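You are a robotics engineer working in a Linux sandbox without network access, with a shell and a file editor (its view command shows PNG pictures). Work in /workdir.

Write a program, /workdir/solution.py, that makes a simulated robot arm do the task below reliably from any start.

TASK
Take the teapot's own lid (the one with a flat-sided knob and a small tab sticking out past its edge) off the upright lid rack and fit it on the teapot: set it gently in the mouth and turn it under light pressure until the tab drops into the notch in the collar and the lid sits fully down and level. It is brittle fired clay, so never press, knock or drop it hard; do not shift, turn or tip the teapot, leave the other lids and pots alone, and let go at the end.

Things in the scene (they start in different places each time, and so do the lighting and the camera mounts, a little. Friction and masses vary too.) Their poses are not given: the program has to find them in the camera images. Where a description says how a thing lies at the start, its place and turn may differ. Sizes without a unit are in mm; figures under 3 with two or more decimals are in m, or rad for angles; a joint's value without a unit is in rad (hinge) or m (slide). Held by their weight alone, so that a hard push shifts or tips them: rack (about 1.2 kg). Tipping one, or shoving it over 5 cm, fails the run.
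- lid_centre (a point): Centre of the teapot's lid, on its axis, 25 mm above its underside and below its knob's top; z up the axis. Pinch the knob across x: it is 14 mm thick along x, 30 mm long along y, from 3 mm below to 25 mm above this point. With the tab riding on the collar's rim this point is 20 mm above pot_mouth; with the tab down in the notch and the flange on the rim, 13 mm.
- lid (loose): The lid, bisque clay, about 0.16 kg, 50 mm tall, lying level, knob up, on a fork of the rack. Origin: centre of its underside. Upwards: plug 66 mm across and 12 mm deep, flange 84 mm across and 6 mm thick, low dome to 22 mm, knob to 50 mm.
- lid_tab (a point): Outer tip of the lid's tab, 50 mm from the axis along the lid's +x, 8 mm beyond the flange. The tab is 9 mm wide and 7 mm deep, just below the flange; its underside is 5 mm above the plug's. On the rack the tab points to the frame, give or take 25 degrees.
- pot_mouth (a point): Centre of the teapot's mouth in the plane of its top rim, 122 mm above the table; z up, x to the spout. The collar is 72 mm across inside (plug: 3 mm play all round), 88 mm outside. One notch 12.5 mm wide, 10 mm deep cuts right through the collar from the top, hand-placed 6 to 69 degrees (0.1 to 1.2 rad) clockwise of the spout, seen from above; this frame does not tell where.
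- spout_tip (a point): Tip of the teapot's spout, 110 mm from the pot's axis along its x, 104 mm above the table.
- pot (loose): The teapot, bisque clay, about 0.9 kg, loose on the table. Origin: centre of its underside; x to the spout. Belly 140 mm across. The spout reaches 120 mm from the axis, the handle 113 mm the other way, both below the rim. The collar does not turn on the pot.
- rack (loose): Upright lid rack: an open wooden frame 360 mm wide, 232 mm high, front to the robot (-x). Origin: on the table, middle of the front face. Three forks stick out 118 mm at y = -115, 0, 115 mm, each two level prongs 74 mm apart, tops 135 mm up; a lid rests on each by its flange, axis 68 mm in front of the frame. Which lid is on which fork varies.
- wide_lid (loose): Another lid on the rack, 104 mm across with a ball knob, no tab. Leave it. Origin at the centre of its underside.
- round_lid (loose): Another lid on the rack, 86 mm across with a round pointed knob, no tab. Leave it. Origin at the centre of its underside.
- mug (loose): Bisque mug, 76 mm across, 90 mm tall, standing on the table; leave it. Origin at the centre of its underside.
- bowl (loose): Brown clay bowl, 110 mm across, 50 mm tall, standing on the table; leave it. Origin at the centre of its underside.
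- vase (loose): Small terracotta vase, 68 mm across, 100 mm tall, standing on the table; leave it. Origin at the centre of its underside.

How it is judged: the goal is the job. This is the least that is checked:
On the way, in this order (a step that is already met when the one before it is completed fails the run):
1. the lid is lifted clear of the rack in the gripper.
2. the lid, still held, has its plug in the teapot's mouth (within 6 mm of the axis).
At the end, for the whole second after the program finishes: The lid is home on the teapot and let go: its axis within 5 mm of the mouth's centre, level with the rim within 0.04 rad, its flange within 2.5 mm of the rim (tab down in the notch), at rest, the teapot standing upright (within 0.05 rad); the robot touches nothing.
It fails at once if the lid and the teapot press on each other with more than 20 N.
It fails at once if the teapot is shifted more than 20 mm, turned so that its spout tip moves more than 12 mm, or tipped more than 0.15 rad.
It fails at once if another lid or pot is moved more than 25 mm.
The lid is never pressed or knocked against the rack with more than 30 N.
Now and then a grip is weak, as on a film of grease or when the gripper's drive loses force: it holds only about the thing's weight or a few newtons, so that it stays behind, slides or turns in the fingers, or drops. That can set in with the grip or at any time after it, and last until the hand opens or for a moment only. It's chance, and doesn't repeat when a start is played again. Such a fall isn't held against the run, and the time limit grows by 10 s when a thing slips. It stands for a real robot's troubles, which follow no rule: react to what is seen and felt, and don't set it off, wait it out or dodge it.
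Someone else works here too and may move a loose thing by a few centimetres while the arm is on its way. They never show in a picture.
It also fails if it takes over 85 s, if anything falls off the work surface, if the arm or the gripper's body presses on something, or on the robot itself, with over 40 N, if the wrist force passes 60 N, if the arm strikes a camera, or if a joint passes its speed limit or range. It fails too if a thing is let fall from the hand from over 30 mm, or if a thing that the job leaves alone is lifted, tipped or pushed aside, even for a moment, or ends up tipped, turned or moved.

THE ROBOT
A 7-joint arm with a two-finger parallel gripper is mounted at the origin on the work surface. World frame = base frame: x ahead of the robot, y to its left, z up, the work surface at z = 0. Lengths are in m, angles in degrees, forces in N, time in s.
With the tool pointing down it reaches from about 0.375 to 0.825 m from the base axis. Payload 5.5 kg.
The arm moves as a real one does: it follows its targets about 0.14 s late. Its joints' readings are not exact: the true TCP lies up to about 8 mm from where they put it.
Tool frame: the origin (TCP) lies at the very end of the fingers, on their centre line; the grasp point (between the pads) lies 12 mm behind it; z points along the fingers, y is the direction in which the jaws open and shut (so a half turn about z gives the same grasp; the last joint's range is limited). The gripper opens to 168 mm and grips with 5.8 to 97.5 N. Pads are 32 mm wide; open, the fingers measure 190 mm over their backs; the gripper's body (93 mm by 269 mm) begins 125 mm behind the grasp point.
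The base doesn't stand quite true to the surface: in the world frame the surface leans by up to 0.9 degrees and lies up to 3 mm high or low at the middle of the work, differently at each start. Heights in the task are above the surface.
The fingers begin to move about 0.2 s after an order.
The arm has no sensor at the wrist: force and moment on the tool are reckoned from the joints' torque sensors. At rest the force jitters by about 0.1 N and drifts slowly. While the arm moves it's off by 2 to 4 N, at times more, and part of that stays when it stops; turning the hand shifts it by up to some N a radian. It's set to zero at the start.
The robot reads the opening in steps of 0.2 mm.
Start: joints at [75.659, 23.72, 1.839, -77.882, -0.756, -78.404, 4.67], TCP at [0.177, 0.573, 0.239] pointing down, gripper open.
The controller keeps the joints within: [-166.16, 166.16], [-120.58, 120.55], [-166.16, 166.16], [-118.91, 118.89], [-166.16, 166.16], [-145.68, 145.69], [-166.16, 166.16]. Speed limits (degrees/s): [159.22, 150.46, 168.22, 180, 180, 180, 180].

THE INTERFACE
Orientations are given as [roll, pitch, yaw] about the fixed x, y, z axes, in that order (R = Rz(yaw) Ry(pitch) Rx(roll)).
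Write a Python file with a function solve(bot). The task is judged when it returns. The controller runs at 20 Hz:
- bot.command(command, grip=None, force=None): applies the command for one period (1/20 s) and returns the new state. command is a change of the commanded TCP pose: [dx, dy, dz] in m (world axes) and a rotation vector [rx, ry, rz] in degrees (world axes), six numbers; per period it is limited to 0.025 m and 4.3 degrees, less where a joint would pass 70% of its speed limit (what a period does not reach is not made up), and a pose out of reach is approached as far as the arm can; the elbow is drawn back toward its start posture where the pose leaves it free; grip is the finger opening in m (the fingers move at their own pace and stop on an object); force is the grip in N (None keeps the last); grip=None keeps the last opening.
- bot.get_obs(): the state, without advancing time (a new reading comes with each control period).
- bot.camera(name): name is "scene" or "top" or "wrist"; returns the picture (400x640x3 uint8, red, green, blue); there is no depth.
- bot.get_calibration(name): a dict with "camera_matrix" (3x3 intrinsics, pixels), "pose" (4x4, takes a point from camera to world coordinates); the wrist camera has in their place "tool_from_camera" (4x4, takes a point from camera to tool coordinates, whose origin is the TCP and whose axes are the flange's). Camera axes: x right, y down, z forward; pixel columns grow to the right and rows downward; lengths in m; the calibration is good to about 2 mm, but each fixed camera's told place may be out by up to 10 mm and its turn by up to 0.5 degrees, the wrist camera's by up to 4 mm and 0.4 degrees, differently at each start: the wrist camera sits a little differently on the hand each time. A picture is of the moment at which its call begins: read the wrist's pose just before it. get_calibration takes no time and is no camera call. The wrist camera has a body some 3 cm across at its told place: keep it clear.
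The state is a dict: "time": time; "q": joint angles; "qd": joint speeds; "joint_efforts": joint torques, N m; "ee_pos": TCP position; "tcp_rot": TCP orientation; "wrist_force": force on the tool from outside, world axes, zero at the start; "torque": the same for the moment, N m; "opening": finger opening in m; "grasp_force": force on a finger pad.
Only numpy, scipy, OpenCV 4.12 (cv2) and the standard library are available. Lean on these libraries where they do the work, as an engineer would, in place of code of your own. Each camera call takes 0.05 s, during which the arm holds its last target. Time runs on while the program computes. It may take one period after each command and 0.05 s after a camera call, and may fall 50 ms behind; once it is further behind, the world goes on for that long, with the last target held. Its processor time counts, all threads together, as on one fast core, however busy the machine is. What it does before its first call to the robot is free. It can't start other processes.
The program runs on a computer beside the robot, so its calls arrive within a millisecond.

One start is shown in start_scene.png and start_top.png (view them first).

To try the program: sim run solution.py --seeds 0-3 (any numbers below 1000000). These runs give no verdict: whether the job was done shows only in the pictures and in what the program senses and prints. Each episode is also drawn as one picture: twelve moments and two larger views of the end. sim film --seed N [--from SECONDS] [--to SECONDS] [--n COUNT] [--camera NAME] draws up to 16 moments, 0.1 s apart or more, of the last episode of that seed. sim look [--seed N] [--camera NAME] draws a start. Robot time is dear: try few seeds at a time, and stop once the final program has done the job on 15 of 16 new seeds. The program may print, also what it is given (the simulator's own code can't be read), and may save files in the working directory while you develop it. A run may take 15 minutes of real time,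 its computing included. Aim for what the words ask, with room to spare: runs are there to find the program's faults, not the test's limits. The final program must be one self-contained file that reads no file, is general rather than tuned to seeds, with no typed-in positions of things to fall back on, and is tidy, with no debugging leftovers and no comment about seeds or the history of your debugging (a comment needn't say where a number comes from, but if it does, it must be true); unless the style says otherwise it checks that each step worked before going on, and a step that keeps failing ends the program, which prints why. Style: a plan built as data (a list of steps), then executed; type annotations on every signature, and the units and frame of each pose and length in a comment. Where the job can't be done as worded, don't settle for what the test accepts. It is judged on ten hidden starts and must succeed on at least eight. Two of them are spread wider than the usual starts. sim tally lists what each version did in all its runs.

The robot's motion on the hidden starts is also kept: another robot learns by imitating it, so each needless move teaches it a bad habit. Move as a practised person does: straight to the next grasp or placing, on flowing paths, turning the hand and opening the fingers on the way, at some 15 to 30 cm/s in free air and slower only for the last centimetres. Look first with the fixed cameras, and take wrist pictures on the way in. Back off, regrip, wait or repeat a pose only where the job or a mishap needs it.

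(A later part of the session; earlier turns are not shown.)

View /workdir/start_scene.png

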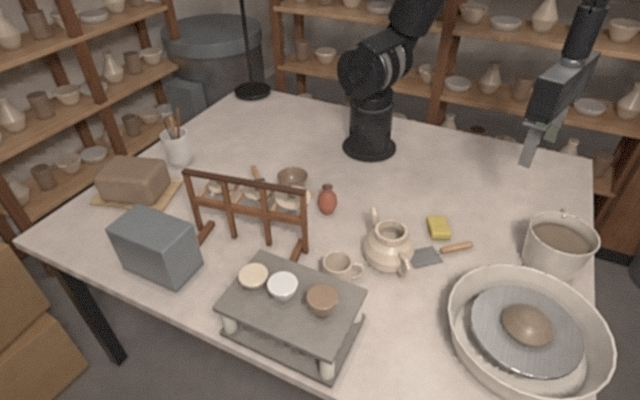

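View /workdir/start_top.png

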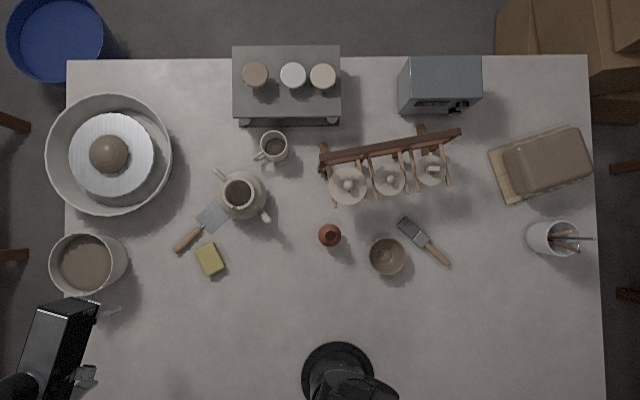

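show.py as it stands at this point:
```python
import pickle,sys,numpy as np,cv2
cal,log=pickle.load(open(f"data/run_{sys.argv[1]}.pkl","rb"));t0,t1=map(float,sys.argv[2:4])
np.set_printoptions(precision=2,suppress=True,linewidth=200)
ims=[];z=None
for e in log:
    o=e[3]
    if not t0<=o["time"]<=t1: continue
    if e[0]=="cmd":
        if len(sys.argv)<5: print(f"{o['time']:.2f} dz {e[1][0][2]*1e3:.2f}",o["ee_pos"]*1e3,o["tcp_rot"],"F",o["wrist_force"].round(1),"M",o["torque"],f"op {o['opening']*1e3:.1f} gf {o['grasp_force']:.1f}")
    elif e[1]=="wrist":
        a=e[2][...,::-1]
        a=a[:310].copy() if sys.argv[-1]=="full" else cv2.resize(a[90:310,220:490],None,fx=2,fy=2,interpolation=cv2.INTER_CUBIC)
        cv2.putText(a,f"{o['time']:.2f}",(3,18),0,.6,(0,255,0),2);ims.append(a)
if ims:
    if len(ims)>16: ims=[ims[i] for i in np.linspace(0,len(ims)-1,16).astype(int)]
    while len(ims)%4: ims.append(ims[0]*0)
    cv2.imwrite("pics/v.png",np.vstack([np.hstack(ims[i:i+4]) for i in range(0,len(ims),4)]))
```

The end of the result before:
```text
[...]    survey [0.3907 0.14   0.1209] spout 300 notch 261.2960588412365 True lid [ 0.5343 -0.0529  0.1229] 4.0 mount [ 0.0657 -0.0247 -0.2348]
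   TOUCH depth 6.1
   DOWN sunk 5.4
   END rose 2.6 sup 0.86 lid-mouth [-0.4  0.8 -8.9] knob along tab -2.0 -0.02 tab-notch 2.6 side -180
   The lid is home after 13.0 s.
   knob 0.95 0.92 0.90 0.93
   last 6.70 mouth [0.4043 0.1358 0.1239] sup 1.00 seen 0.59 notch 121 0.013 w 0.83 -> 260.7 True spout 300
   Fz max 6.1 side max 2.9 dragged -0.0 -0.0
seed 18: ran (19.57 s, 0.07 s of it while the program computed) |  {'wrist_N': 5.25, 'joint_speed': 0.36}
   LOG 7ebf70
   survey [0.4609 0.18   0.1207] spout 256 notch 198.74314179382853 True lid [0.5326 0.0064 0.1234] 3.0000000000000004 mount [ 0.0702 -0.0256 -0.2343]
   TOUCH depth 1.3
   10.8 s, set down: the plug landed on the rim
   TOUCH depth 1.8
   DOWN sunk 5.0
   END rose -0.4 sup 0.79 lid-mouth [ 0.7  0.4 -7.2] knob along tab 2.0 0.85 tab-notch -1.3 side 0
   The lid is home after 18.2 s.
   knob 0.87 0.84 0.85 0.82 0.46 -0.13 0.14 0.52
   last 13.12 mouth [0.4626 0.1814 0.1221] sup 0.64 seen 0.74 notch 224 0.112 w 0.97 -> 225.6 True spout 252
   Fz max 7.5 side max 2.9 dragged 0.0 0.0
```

```bash
cd /workdir; awk '/seed 15: ran/,/Giving/' out.txt | cut -c1-140; python3 show.py d5c557 9.6 11 | cut -c1-150; awk '/seed 18: ran/,/is home/' out.txt | grep -v dragged| cut -c1-140|awk '!/feel/||NR%3==0';  python3 show.py d5c557 3.8 12 q; cp pics/v.png pics/v0.png;  python3 show.py 7ebf70 7 19 q
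```

View /workdir/pics/v0.png

View /workdir/pics/v.png

```text
seed 15: ran (11.99 s, 0.09 s of it while the program computed)
  peaks (forces smoothed over 0.04 s; joint_speed as a share of its limit): {'wrist_N': 29.4, 'joint_speed': 0.49}
  printed:
    LOG d5c557
    survey [0.5496 0.2933 0.1213] spout 240 notch 204.67510063040575 True lid [ 0.5435 -0.3377  0.1232] -14.0 mount [ 0.0703 -0.0211 -0.2344
    1.69 mouth [0.554  0.2921 0.1216] sup 0.69 seen 0.79 notch 200 0.525 w 0.20 -> 203.3 True spout 240
    1.89 mouth [0.5546 0.2925 0.1209] sup 0.67 seen 1.00 notch 202 0.547 w 0.28 -> 202.8 True spout 240
    2.09 mouth [0.5535 0.2962 0.1217] sup 0.75 seen 0.67 notch 209 0.505 w 0.34 -> 204.2 True spout 240
    4.09 lid [ 0.5503 -0.3412  0.1203] sup 0.93 seen 0.82 tab -7.0 knob 0.69
    4.29 lid [ 0.5509 -0.3408  0.1173] sup 0.96 seen 0.79 tab -7.8 knob 0.51
    4.49 lid [ 0.5504 -0.3403  0.117 ] sup 0.97 seen 0.71 tab 1.2 knob 0.17
    4.69 lid [ 0.5504 -0.34    0.1182] sup 0.98 seen 0.66 tab -8.8 knob 0.42
    4.89 lid [ 0.5499 -0.3396  0.1196] sup 0.90 seen 0.57 tab -9.8 knob 0.44
    5.09 lid [ 0.5498 -0.3394  0.12  ] sup 0.98 seen 0.50 tab 1.2 knob 0.41
    5.79 held [ 0.1  0.2 29. ] sup 0.90 open 0.0139 F 25.0
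    5.99 held [ 0.2  0.1 29.5] sup 0.91 open 0.0139 F 25.0
    6.19 held [ 0.3  0.1 30.6] sup 0.97 open 0.0139 F 25.0
    6.39 held [ 0.2  0.  29.8] sup 0.98 open 0.0139 F 25.0
    6.59 held [ 0.2 -0.1 30. ] sup 0.97 open 0.0139 F 25.0
    6.79 held [ 0.2 -0.1 30.1] sup 0.91 open 0.0139 F 25.0
    6.99 held [ 0.3 -0.1 30.2] sup 0.97 open 0.0139 F 25.0
    7.19 held [ 0.4 -0.  29.6] sup 0.91 open 0.0139 F 25.0
    7.39 held [-0.1  0.  29.3] sup 0.86 open 0.0139 F 25.0
    7.59 held [-0.4  0.2 29.9] sup 0.95 open 0.0139 F 25.0
    7.79 held [-0.  0. 30.] sup 0.95 open 0.0139 F 25.0
    7.99 held [ 0.3 -0.1 30. ] sup 0.85 open 0.0139 F 25.0
    7.99 mouth [0.5589 0.2994 0.1225] sup 0.68 seen 0.70 notch 205 0.130 w 0.20 -> 204.3 True spout 240
    8.19 held [ 0.4 -0.1 30.3] sup 0.98 open 0.0139 F 25.0
    8.19 mouth [0.5566 0.2973 0.1243] sup 0.70 seen 1.00 notch 205 0.153 w 0.27 -> 204.4 True spout 240
    8.39 held [ 0.3 -0.1 30.2] sup 0.97 open 0.0139 F 25.0
    8.39 mouth [0.5558 0.3012 0.1189] sup 0.77 seen 0.86 notch 27 0.016 w 0.35 -> 204.4 True spout 240
    8.59 held [ 0.3 -0.1 29.5] sup 0.95 open 0.0139 F 25.0
    8.59 mouth [0.5571 0.302  0.1199] sup 0.68 seen 0.70 notch 63 0.021 w 0.46 -> 204.4 True spout 240
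    8.79 held [ 0.4 -0.  29.6] sup 0.95 open 0.0139 F 25.0
    8.99 held [-0.1  0.3 31.4] sup 0.83 open 0.0139 F 25.0
    8.99    belly [-2.7  0.7  0.4] sup 0.78 seen 0.45 doubt [1.4 1.4 2.9]
    9.19 held [ 0.1  0.4 30.6] sup 0.91 open 0.0139 F 25.0
    9.19    belly [-2.1 -0.4  0.9] sup 0.83 seen 0.37 doubt [1.4 1.4 2.5]
    9.39 held [ 0.2  0.3 30.7] sup 0.97 open 0.0139 F 25.0
    9.39    belly [-2.1 -2.5 -0.6] sup 0.88 seen 0.41 doubt [1.3 1.3 2.1]
    9.59 held [ 0.1  0.3 31.1] sup 0.95 open 0.0139 F 25.0
    9.59    belly [-1.8 -2.3  0.3] sup 0.85 seen 0.40 doubt [1.2 1.2 1.9]
    9.79 held [ 0.2  0.2 31.1] sup 0.91 open 0.0139 F 25.0
    9.79    belly [-1.7 -2.3  1.2] sup 0.83 seen 0.47 doubt [1.1 1.1 1.6]
    9.99 held [ 0.1  0.2 31.3] sup 1.00 open 0.0139 F 25.0
    9.99    belly [-1.2 -2.4 -0.2] sup 0.74 seen 0.47 doubt [1.  1.  1.2]
    10.19 held [ 0.1  0.2 31.3] sup 1.00 open 0.0139 F 25.0
    10.19    belly [-0.9 -1.8  1.3] sup 0.79 seen 0.43 doubt [0.9 0.9 1. ]
    10.4 s, carry: the hand ran into something
    10.5 s, carry: the hand ran into something
    10.6 s, carry: the hand ran into something
    10.7 s, carry: the hand ran into something
    Giving up: 'carry' failed 4 times.
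9.69 dz -5.85 [555.8  298.99 184.46] [-179.88   -0.04  -53.57] F [-1.  -2.7 -0.2] M [ 0.21 -0.33 -0.4 ] op 13.9 gf 25.0
9.74 dz -2.83 [555.11 299.72 179.97] [-179.93   -0.    -53.51] F [-1.3 -2.2  1.3] M [ 0.16 -0.5  -0.37] op 13.9 gf 25.0
9.79 dz -2.37 [554.94 300.39 175.93] [-179.91    0.03  -53.49] F [-1.2 -3.1  1.2] M [ 0.31 -0.6  -0.53] op 13.9 gf 25.0
9.89 dz -3.13 [554.1  300.49 169.34] [-179.97    0.11  -53.52] F [-0.4 -2.   0.3] M [ 0.15 -0.31 -0.3 ] op 13.9 gf 25.0
9.94 dz -1.55 [554.25 300.04 167.22] [-179.98    0.09  -53.53] F [-0.5 -2.8  0.4] M [ 0.27 -0.32 -0.43] op 13.9 gf 25.0
9.99 dz -1.30 [554.64 299.55 165.34] [-179.95    0.05  -53.55] F [-0.2 -2.7  2.9] M [ 0.14 -0.68 -0.42] op 13.9 gf 25.0
10.09 dz -1.85 [554.61 298.61 162.13] [-179.98    0.03  -53.59] F [-0.8 -1.4  2.2] M [-0.05 -0.58 -0.22] op 13.9 gf 25.0
10.14 dz -0.91 [554.61 298.41 160.99] [-179.97    0.03  -53.59] F [-1.9 -0.9  2. ] M [-0.06 -0.67 -0.19] op 13.9 gf 25.0
10.19 dz -0.76 [554.73 298.17 159.85] [-179.96    0.01  -53.6 ] F [ 0.2 -0.6  1.3] M [-0.07 -0.37 -0.06] op 13.9 gf 25.0
10.29 dz -0.87 [554.42 297.7  157.63] [179.99   0.01 -53.6 ] F [-1.3 -2.3  0.4] M [ 0.19 -0.44 -0.4 ] op 13.9 gf 25.0
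10.34 dz -0.45 [554.4  297.53 156.96] [179.98   0.   -53.6 ] F [-2.4 -3.4 13.9] M [ 0.39  0.11 -0.41] op 13.9 gf 25.0
10.39 dz 0.49 [554.52 297.22 156.5 ] [179.96  -0.02 -53.59] F [-4.4 -3.5 19.3] M [ 0.15  0.49 -0.28] op 13.9 gf 25.1
10.44 dz 1.38 [554.58 296.92 156.12] [179.92  -0.05 -53.6 ] F [-4.5 -4.6 20.5] M [ 0.04  0.66 -0.29] op 13.9 gf 25.1
10.49 dz -2.22 [554.77 296.88 155.9 ] [179.9   -0.06 -53.59] F [-4.8 -4.4 22.5] M [-0.13  0.69 -0.24] op 14.1 gf 25.1
10.54 dz 1.38 [554.9  296.92 155.63] [179.88  -0.07 -53.58] F [-4.9 -5.  24.6] M [-0.16  0.55 -0.29] op 14.1 gf 25.2
10.59 dz -1.87 [554.87 296.65 155.26] [179.83  -0.07 -53.57] F [-3.7 -5.9 25.3] M [-0.21  0.64 -0.3 ] op 14.2 gf 25.3
10.64 dz 1.47 [555.   296.44 154.95] [179.83  -0.07 -53.57] F [-4.6 -6.2 25.5] M [-0.05  0.74 -0.37] op 14.2 gf 25.4
10.69 dz -2.06 [555.12 296.3  154.67] [179.82  -0.07 -53.57] F [-4.6 -6.7 24.8] M [ 0.    0.77 -0.44] op 14.4 gf 25.4
seed 18: ran (19.57 s, 0.07 s of it while the program computed)
  peaks (forces smoothed over 0.04 s; joint_speed as a share of its limit): {'wrist_N': 5.25, 'joint_speed': 0.36}
  printed:
    LOG 7ebf70
    survey [0.4609 0.18   0.1207] spout 256 notch 198.74314179382853 True lid [0.5326 0.0064 0.1234] 3.0000000000000004 mount [ 0.0702 -0.02
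    1.48 mouth [0.4575 0.1772 0.1204] sup 0.86 seen 0.57 notch 76 0.022 w 0.16 -> 196.9 True spout 252
    1.68 mouth [0.4585 0.1784 0.1211] sup 0.77 seen 1.00 notch 223 0.198 w 0.27 -> 225.1 True spout 252
    1.88 mouth [0.4589 0.1794 0.1223] sup 0.78 seen 1.00 notch 224 0.148 w 0.44 -> 225.0 True spout 252
    2.08 mouth [0.4597 0.1801 0.1225] sup 0.83 seen 1.00 notch 224 0.152 w 0.66 -> 225.0 True spout 252
    2.27 mouth [0.4604 0.1801 0.1226] sup 0.87 seen 1.00 notch 224 0.127 w 0.87 -> 225.1 True spout 252
    2.48 mouth [0.4611 0.1803 0.1228] sup 0.78 seen 1.00 notch 224 0.144 w 0.99 -> 224.8 True spout 252
    2.67 mouth [0.4619 0.1814 0.1222] sup 0.89 seen 1.00 notch 225 0.188 w 0.96 -> 225.0 True spout 252
    2.88 mouth [0.4627 0.1814 0.1241] sup 0.97 seen 0.82 notch 226 0.098 w 0.82 -> 225.3 True spout 252
    3.08 lid [0.5329 0.0061 0.1279] sup 0.73 seen 0.93 tab 5.0 knob 0.87
    3.27 lid [0.5338 0.0059 0.1297] sup 0.80 seen 1.00 tab 5.2 knob 0.84
    3.48 lid [0.5345 0.0051 0.1304] sup 0.94 seen 0.90 tab 5.8 knob 0.85
    3.67 lid [0.5339 0.0064 0.1268] sup 0.99 seen 0.84 tab 5.4 knob 0.82
    3.88 lid [0.5341 0.006  0.1285] sup 0.88 seen 0.74 tab 5.4 knob 0.46
    4.08 lid [0.5339 0.0061 0.1285] sup 0.90 seen 0.68 tab 3.4 knob -0.13
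    4.28 lid [0.5338 0.0059 0.129 ] sup 0.90 seen 0.58 tab 3.4 knob 0.14
    4.47 lid [0.5338 0.0058 0.1291] sup 0.93 seen 0.48 tab 25.4 knob 0.52
    5.17 held [-0.1  0.3 31.4] sup 0.86 open 0.0139 F 25.0
    5.38 held [ 0.5 -0.3 30.4] sup 0.90 open 0.0139 F 23.4
    5.58 held [-0.4  0.5 30.8] sup 0.95 open 0.0139 F 23.4
    5.78 held [-0.4  0.5 30.9] sup 0.88 open 0.0139 F 23.4
    5.97 held [-0.6  0.6 31.2] sup 0.97 open 0.0139 F 23.4
    6.17 held [-0.6  0.5 31.1] sup 0.95 open 0.0139 F 23.4
    6.38 held [ 0.3 -0.  31.6] sup 0.92 open 0.0139 F 23.4
    6.58 held [ 0.4 -0.2 31. ] sup 0.76 open 0.0139 F 23.4
    6.78 held [-1.   0.3 31.6] sup 0.93 open 0.0139 F 23.4
    6.97 held [-1.1  0.1 31.2] sup 0.86 open 0.0139 F 23.4
    6.97 mouth [0.4615 0.1807 0.1252] sup 0.95 seen 0.73 notch 268 0.026 w 0.49 -> 225.3 True spout 252
    7.17 held [ 0.3  0.1 29.9] sup 0.85 open 0.0139 F 23.4
    7.17 mouth [0.4613 0.1812 0.1236] sup 0.94 seen 1.00 notch 225 0.235 w 0.58 -> 225.4 True spout 252
    7.38 held [ 0.5 -0.  30.5] sup 0.97 open 0.0139 F 23.4
    7.38 mouth [0.4612 0.1811 0.1235] sup 0.92 seen 1.00 notch 225 0.222 w 0.69 -> 225.4 True spout 252
    7.58 held [ 0.5 -0.1 30.6] sup 0.83 open 0.0139 F 23.4
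    7.58 mouth [0.4614 0.1808 0.1243] sup 0.93 seen 1.00 notch 225 0.186 w 0.79 -> 225.4 True spout 252
    7.78 held [ 0.5 -0.1 30.9] sup 0.83 open 0.0139 F 23.4
    7.78 mouth [0.4616 0.1809 0.1244] sup 0.90 seen 1.00 notch 225 0.096 w 0.87 -> 225.4 True spout 252
    7.97 held [ 0.5 -0.2 30.7] sup 0.85 open 0.0139 F 23.4
    7.97 mouth [0.4615 0.1808 0.1244] sup 0.91 seen 1.00 notch 225 0.216 w 0.94 -> 225.3 True spout 252
    8.18 held [-0.3  0.3 30.2] sup 0.88 open 0.0139 F 23.4
    8.18 mouth [0.4616 0.1808 0.125 ] sup 0.94 seen 0.90 notch 231 0.080 w 0.97 -> 225.4 True spout 252
    8.38 held [ 0.7 -0.2 30.1] sup 0.68 open 0.0139 F 23.4
    8.38 mouth [0.4617 0.1808 0.1245] sup 0.94 seen 0.76 notch 85 0.016 w 0.98 -> 225.4 True spout 252
    8.57 held [ 0.8 -0.2 31. ] sup 0.66 open 0.0139 F 23.4
    8.57 mouth [0.4618 0.181  0.1246] sup 0.93 seen 0.64 notch 80 0.012 w 0.96 -> 225.4 True spout 252
    8.78 held [ 0.5 -0.4 32.8] sup 0.85 open 0.0139 F 23.4
    8.78    belly [ 1.   0.2 -2. ] sup 0.76 seen 0.59 doubt [0.5 0.5 1.4]
    8.97 held [ 0.6 -0.4 33.3] sup 0.83 open 0.0139 F 23.4
    8.97    belly [ 1.4  0.4 -2.5] sup 0.82 seen 0.53 doubt [0.5 0.5 1.2]
    9.18 held [ 0.7 -0.5 32.6] sup 0.83 open 0.0139 F 23.4
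    9.18    belly [ 1.9  0.9 -1.1] sup 0.74 seen 0.47 doubt [0.5 0.5 1.1]
    9.38 held [ 0.4 -0.3 33.2] sup 0.88 open 0.0139 F 23.4
    9.38    belly [ 1.5  0.1 -1.9] sup 0.79 seen 0.43 doubt [0.6 0.6 1.1]
    9.57 held [ 0.4 -0.3 32.9] sup 0.90 open 0.0139 F 23.4
    9.57    belly [ 1.3 -0.3 -2.5] sup 0.76 seen 0.43 doubt [0.6 0.6 1. ]
    9.78 held [ 0.5 -0.3 32.6] sup 0.88 open 0.0139 F 23.4
    9.78    belly [ 1.2 -0.2 -1. ] sup 0.85 seen 0.42 doubt [0.6 0.6 0.9]
    9.97 held [ 0.5 -0.3 32.3] sup 0.90 open 0.0139 F 23.4
    9.97    belly [ 0.9 -0.1 -1. ] sup 0.82 seen 0.43 doubt [0.6 0.6 0.8]
    10.18 held [ 0.5 -0.3 32.2] sup 0.92 open 0.0139 F 23.4
    10.18    belly [ 0.8 -0.2 -0.3] sup 0.86 seen 0.43 doubt [0.5 0.5 0.7]
    10.32 held [ 0.5 -0.3 32.2] sup 0.92 open 0.0139 F 23.4
    10.32    belly [ 0.7 -0.3 -0.3] sup 0.81 seen 0.43 doubt [0.5 0.5 0.6]
      feel 10.53 tgt 0.53 d -1.17 off [-0.2  0.2] tab -11.7 F [ 0.2  2.  -0.6]
    10.62 held [ 0.5 -0.3 32.4] sup 0.87 open 0.0139 F 8.0
    TOUCH depth 1.3
    10.8 s, set down: the plug landed on the rim
    10.93 held [ 0.5 -0.9 31.3] sup 0.95 open 0.0142 F 8.1
    10.93    belly [1.2 0.  2.2] sup 0.84 seen 0.35 doubt [0.5 0.5 0.5]
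    11.12 held [ 0.4 -0.3 32.9] sup 0.90 open 0.0139 F 24.9
    11.12    belly [ 1.  -0.   0.3] sup 0.90 seen 0.34 doubt [0.5 0.5 0.5]
    11.32 held [ 0.4 -0.4 33.3] sup 0.83 open 0.0139 F 24.9
    11.32    belly [ 0.7 -0.2 -2.2] sup 0.81 seen 0.42 doubt [0.5 0.5 0.5]
    11.53 held [ 0.5 -0.5 33.1] sup 0.75 open 0.0139 F 24.9
    11.53    belly [ 0.8  0.1 -0.6] sup 0.80 seen 0.44 doubt [0.5 0.5 0.5]
    11.72 held [ 0.5 -0.5 33.3] sup 0.78 open 0.0139 F 24.9
    11.72    belly [ 0.   0.1 -2.2] sup 0.79 seen 0.47 doubt [0.6 0.6 0.6]
    11.93 held [ 0.5 -0.8 32.1] sup 0.82 open 0.0139 F 24.9
    11.93    belly [ 0.7  0.2 -1.9] sup 0.86 seen 0.48 doubt [0.6 0.6 0.6]
    12.12 held [ 0.9 -0.4 30.5] sup 0.87 open 0.0139 F 24.9
    12.12    belly [ 1.8 -0.6 -0.8] sup 0.75 seen 0.59 doubt [0.6 0.6 0.6]
    12.32 held [ 0.3 -0.4 30.9] sup 0.83 open 0.0139 F 24.9
    12.32 mouth [0.4641 0.18   0.1215] sup 0.73 seen 0.86 notch 230 0.048 w 0.98 -> 225.5 True spout 252
    12.53 held [-0.3 -0.2 31.1] sup 0.87 open 0.0139 F 24.9
    12.53 mouth [0.4637 0.1806 0.1233] sup 0.84 seen 1.00 notch 296 0.048 w 0.97 -> 225.6 True spout 252
    12.72 held [-0.3 -0.4 31.5] sup 0.83 open 0.0139 F 24.9
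    12.72 mouth [0.4633 0.1806 0.1249] sup 0.89 seen 1.00 notch 225 0.160 w 0.96 -> 225.5 True spout 252
    12.93 held [-0.  -0.5 31.8] sup 0.92 open 0.0139 F 24.9
    12.93 mouth [0.4629 0.1816 0.123 ] sup 0.91 seen 1.00 notch 230 0.103 w 0.97 -> 225.7 True spout 252
    13.12 held [ 0.8 -0.4 31.5] sup 0.90 open 0.0139 F 24.9
    13.12 mouth [0.4626 0.1814 0.1221] sup 0.64 seen 0.74 notch 224 0.112 w 0.97 -> 225.6 True spout 252
    13.32 held [ 0.5 -0.8 32.1] sup 0.88 open 0.0139 F 24.9
    13.32    belly [-0.   0.9 -1.6] sup 0.76 seen 0.52 doubt [0.5 0.5 0.7]
    13.53 held [ 0.4 -0.5 33.3] sup 0.82 open 0.0139 F 24.9
    13.53    belly [ 0.5  0.4 -0.8] sup 0.75 seen 0.41 doubt [0.6 0.6 0.7]
    13.72 held [ 0.3 -0.4 33.6] sup 0.77 open 0.0139 F 24.9
    13.72    belly [ 0.4  0.2 -0.9] sup 0.80 seen 0.39 doubt [0.6 0.6 0.7]
    13.93 held [ 0.4 -0.5 33.3] sup 0.88 open 0.0139 F 24.9
    13.93    belly [ 0.3 -0.1 -0.9] sup 0.81 seen 0.41 doubt [0.6 0.6 0.7]
    14.12 held [ 0.4 -0.5 32.9] sup 0.90 open 0.0139 F 24.9
    14.12    belly [0.2 0.  0.5] sup 0.82 seen 0.41 doubt [0.6 0.6 0.7]
    14.32 held [ 0.4 -0.5 33. ] sup 0.90 open 0.0139 F 24.9
    14.32    belly [-0.1 -0.3 -0.7] sup 0.83 seen 0.42 doubt [0.6 0.6 0.6]
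    14.53 held [ 0.4 -0.5 32.8] sup 0.90 open 0.0139 F 24.9
    14.53    belly [-0.1 -0.3 -0.7] sup 0.81 seen 0.44 doubt [0.5 0.5 0.6]
    14.62 held [ 0.5 -0.5 32.8] sup 0.92 open 0.0139 F 24.9
    14.62    belly [-0.1 -0.2  0.6] sup 0.87 seen 0.44 doubt [0.5 0.5 0.5]
      feel 14.72 tgt 0.34 d -1.83 off [0.2 0.3] tab -11.8 F [-0.4 -0.1 -0.5]
      feel 14.88 tgt 0.40 d -0.72 off [0.2 0.4] tab -11.8 F [-1.3 -0.2  0.1]
    14.93 held [ 0.5 -0.4 32.5] sup 0.90 open 0.0139 F 8.0
      feel 15.03 tgt 0.49 d 0.53 off [0.1 0.2] tab -11.9 F [-2.1  0.3  1.1]
      feel 15.18 tgt 0.45 d 1.54 off [0.2 0.4] tab -11.8 F [0.1 0.6 4.2]
    TOUCH depth 1.8
    15.22 held [ 0.4 -0.6 32.4] sup 0.95 open 0.0141 F 8.0
      feel 15.32 tgt 1.47 d 2.18 off [0.3 0.4] tab -11.8 F [1.  1.2 6.7]
    15.43 held [ 0.5 -0.8 32.2] sup 0.92 open 0.0141 F 8.1
      feel 15.62 tgt 1.80 d 2.33 off [0.2 0.4] tab -9.7 F [-0.3  1.6  6.6]
    15.62 held [ 0.5 -0.8 32.4] sup 0.98 open 0.0141 F 8.1
      feel 15.78 tgt 1.91 d 2.35 off [0.2 0.4] tab -8.5 F [-0.3  2.3  5.8]
    15.82 held [ 0.5 -0.8 32.4] sup 0.90 open 0.0141 F 8.1
      feel 15.93 tgt 1.87 d 2.40 off [0.  0.8] tab -7.1 F [-1.5  0.1  5.1]
    16.02 held [ 0.5 -0.9 32.4] sup 0.88 open 0.0142 F 8.1
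      feel 16.23 tgt 2.30 d 2.86 off [-0.2  1.2] tab -4.4 F [0.8 1.9 6.6]
    16.23 held [ 0.6 -1.  31.9] sup 0.88 open 0.0142 F 8.1
      feel 16.38 tgt 2.36 d 2.95 off [-0.   0.6] tab -3.1 F [-1.7 -0.1  3. ]
    16.43 held [ 0.4 -0.2 32.2] sup 0.95 open 0.0139 F 8.0
      feel 16.52 tgt 1.87 d 3.11 off [-0.1  0.3] tab -1.7 F [ 0.7 -1.  -1. ]
      feel 16.68 tgt 0.91 d 3.04 off [-0.2  0.2] tab -1.3 F [ 0.5 -1.   0.3]
    16.77 held [ 0.6 -0.3 32.3] sup 0.85 open 0.0139 F 6.0
      feel 16.98 tgt -0.85 d 3.11 off [ 0.3 -1. ] tab -1.3 F [0.2 0.6 0.2]
      feel 17.12 tgt -0.68 d 4.17 off [ 0.5 -0.3] tab -1.3 F [1.  0.6 1.9]
    17.12 held [ 0.6 -0.3 32. ] sup 0.92 open 0.0139 F 6.0
      feel 17.27 tgt 0.33 d 5.92 off [0.1 0.1] tab -1.2 F [0.4 0.7 0.2]
    DOWN sunk 5.0
      feel 17.57 open 0.0141 d 6.90 F [1.  0.4 3.2]
    END rose -0.4 sup 0.79 lid-mouth [ 0.7  0.4 -7.2] knob along tab 2.0 0.85 tab-notch -1.3 side 0
    The lid is home after 18.2 s.
```

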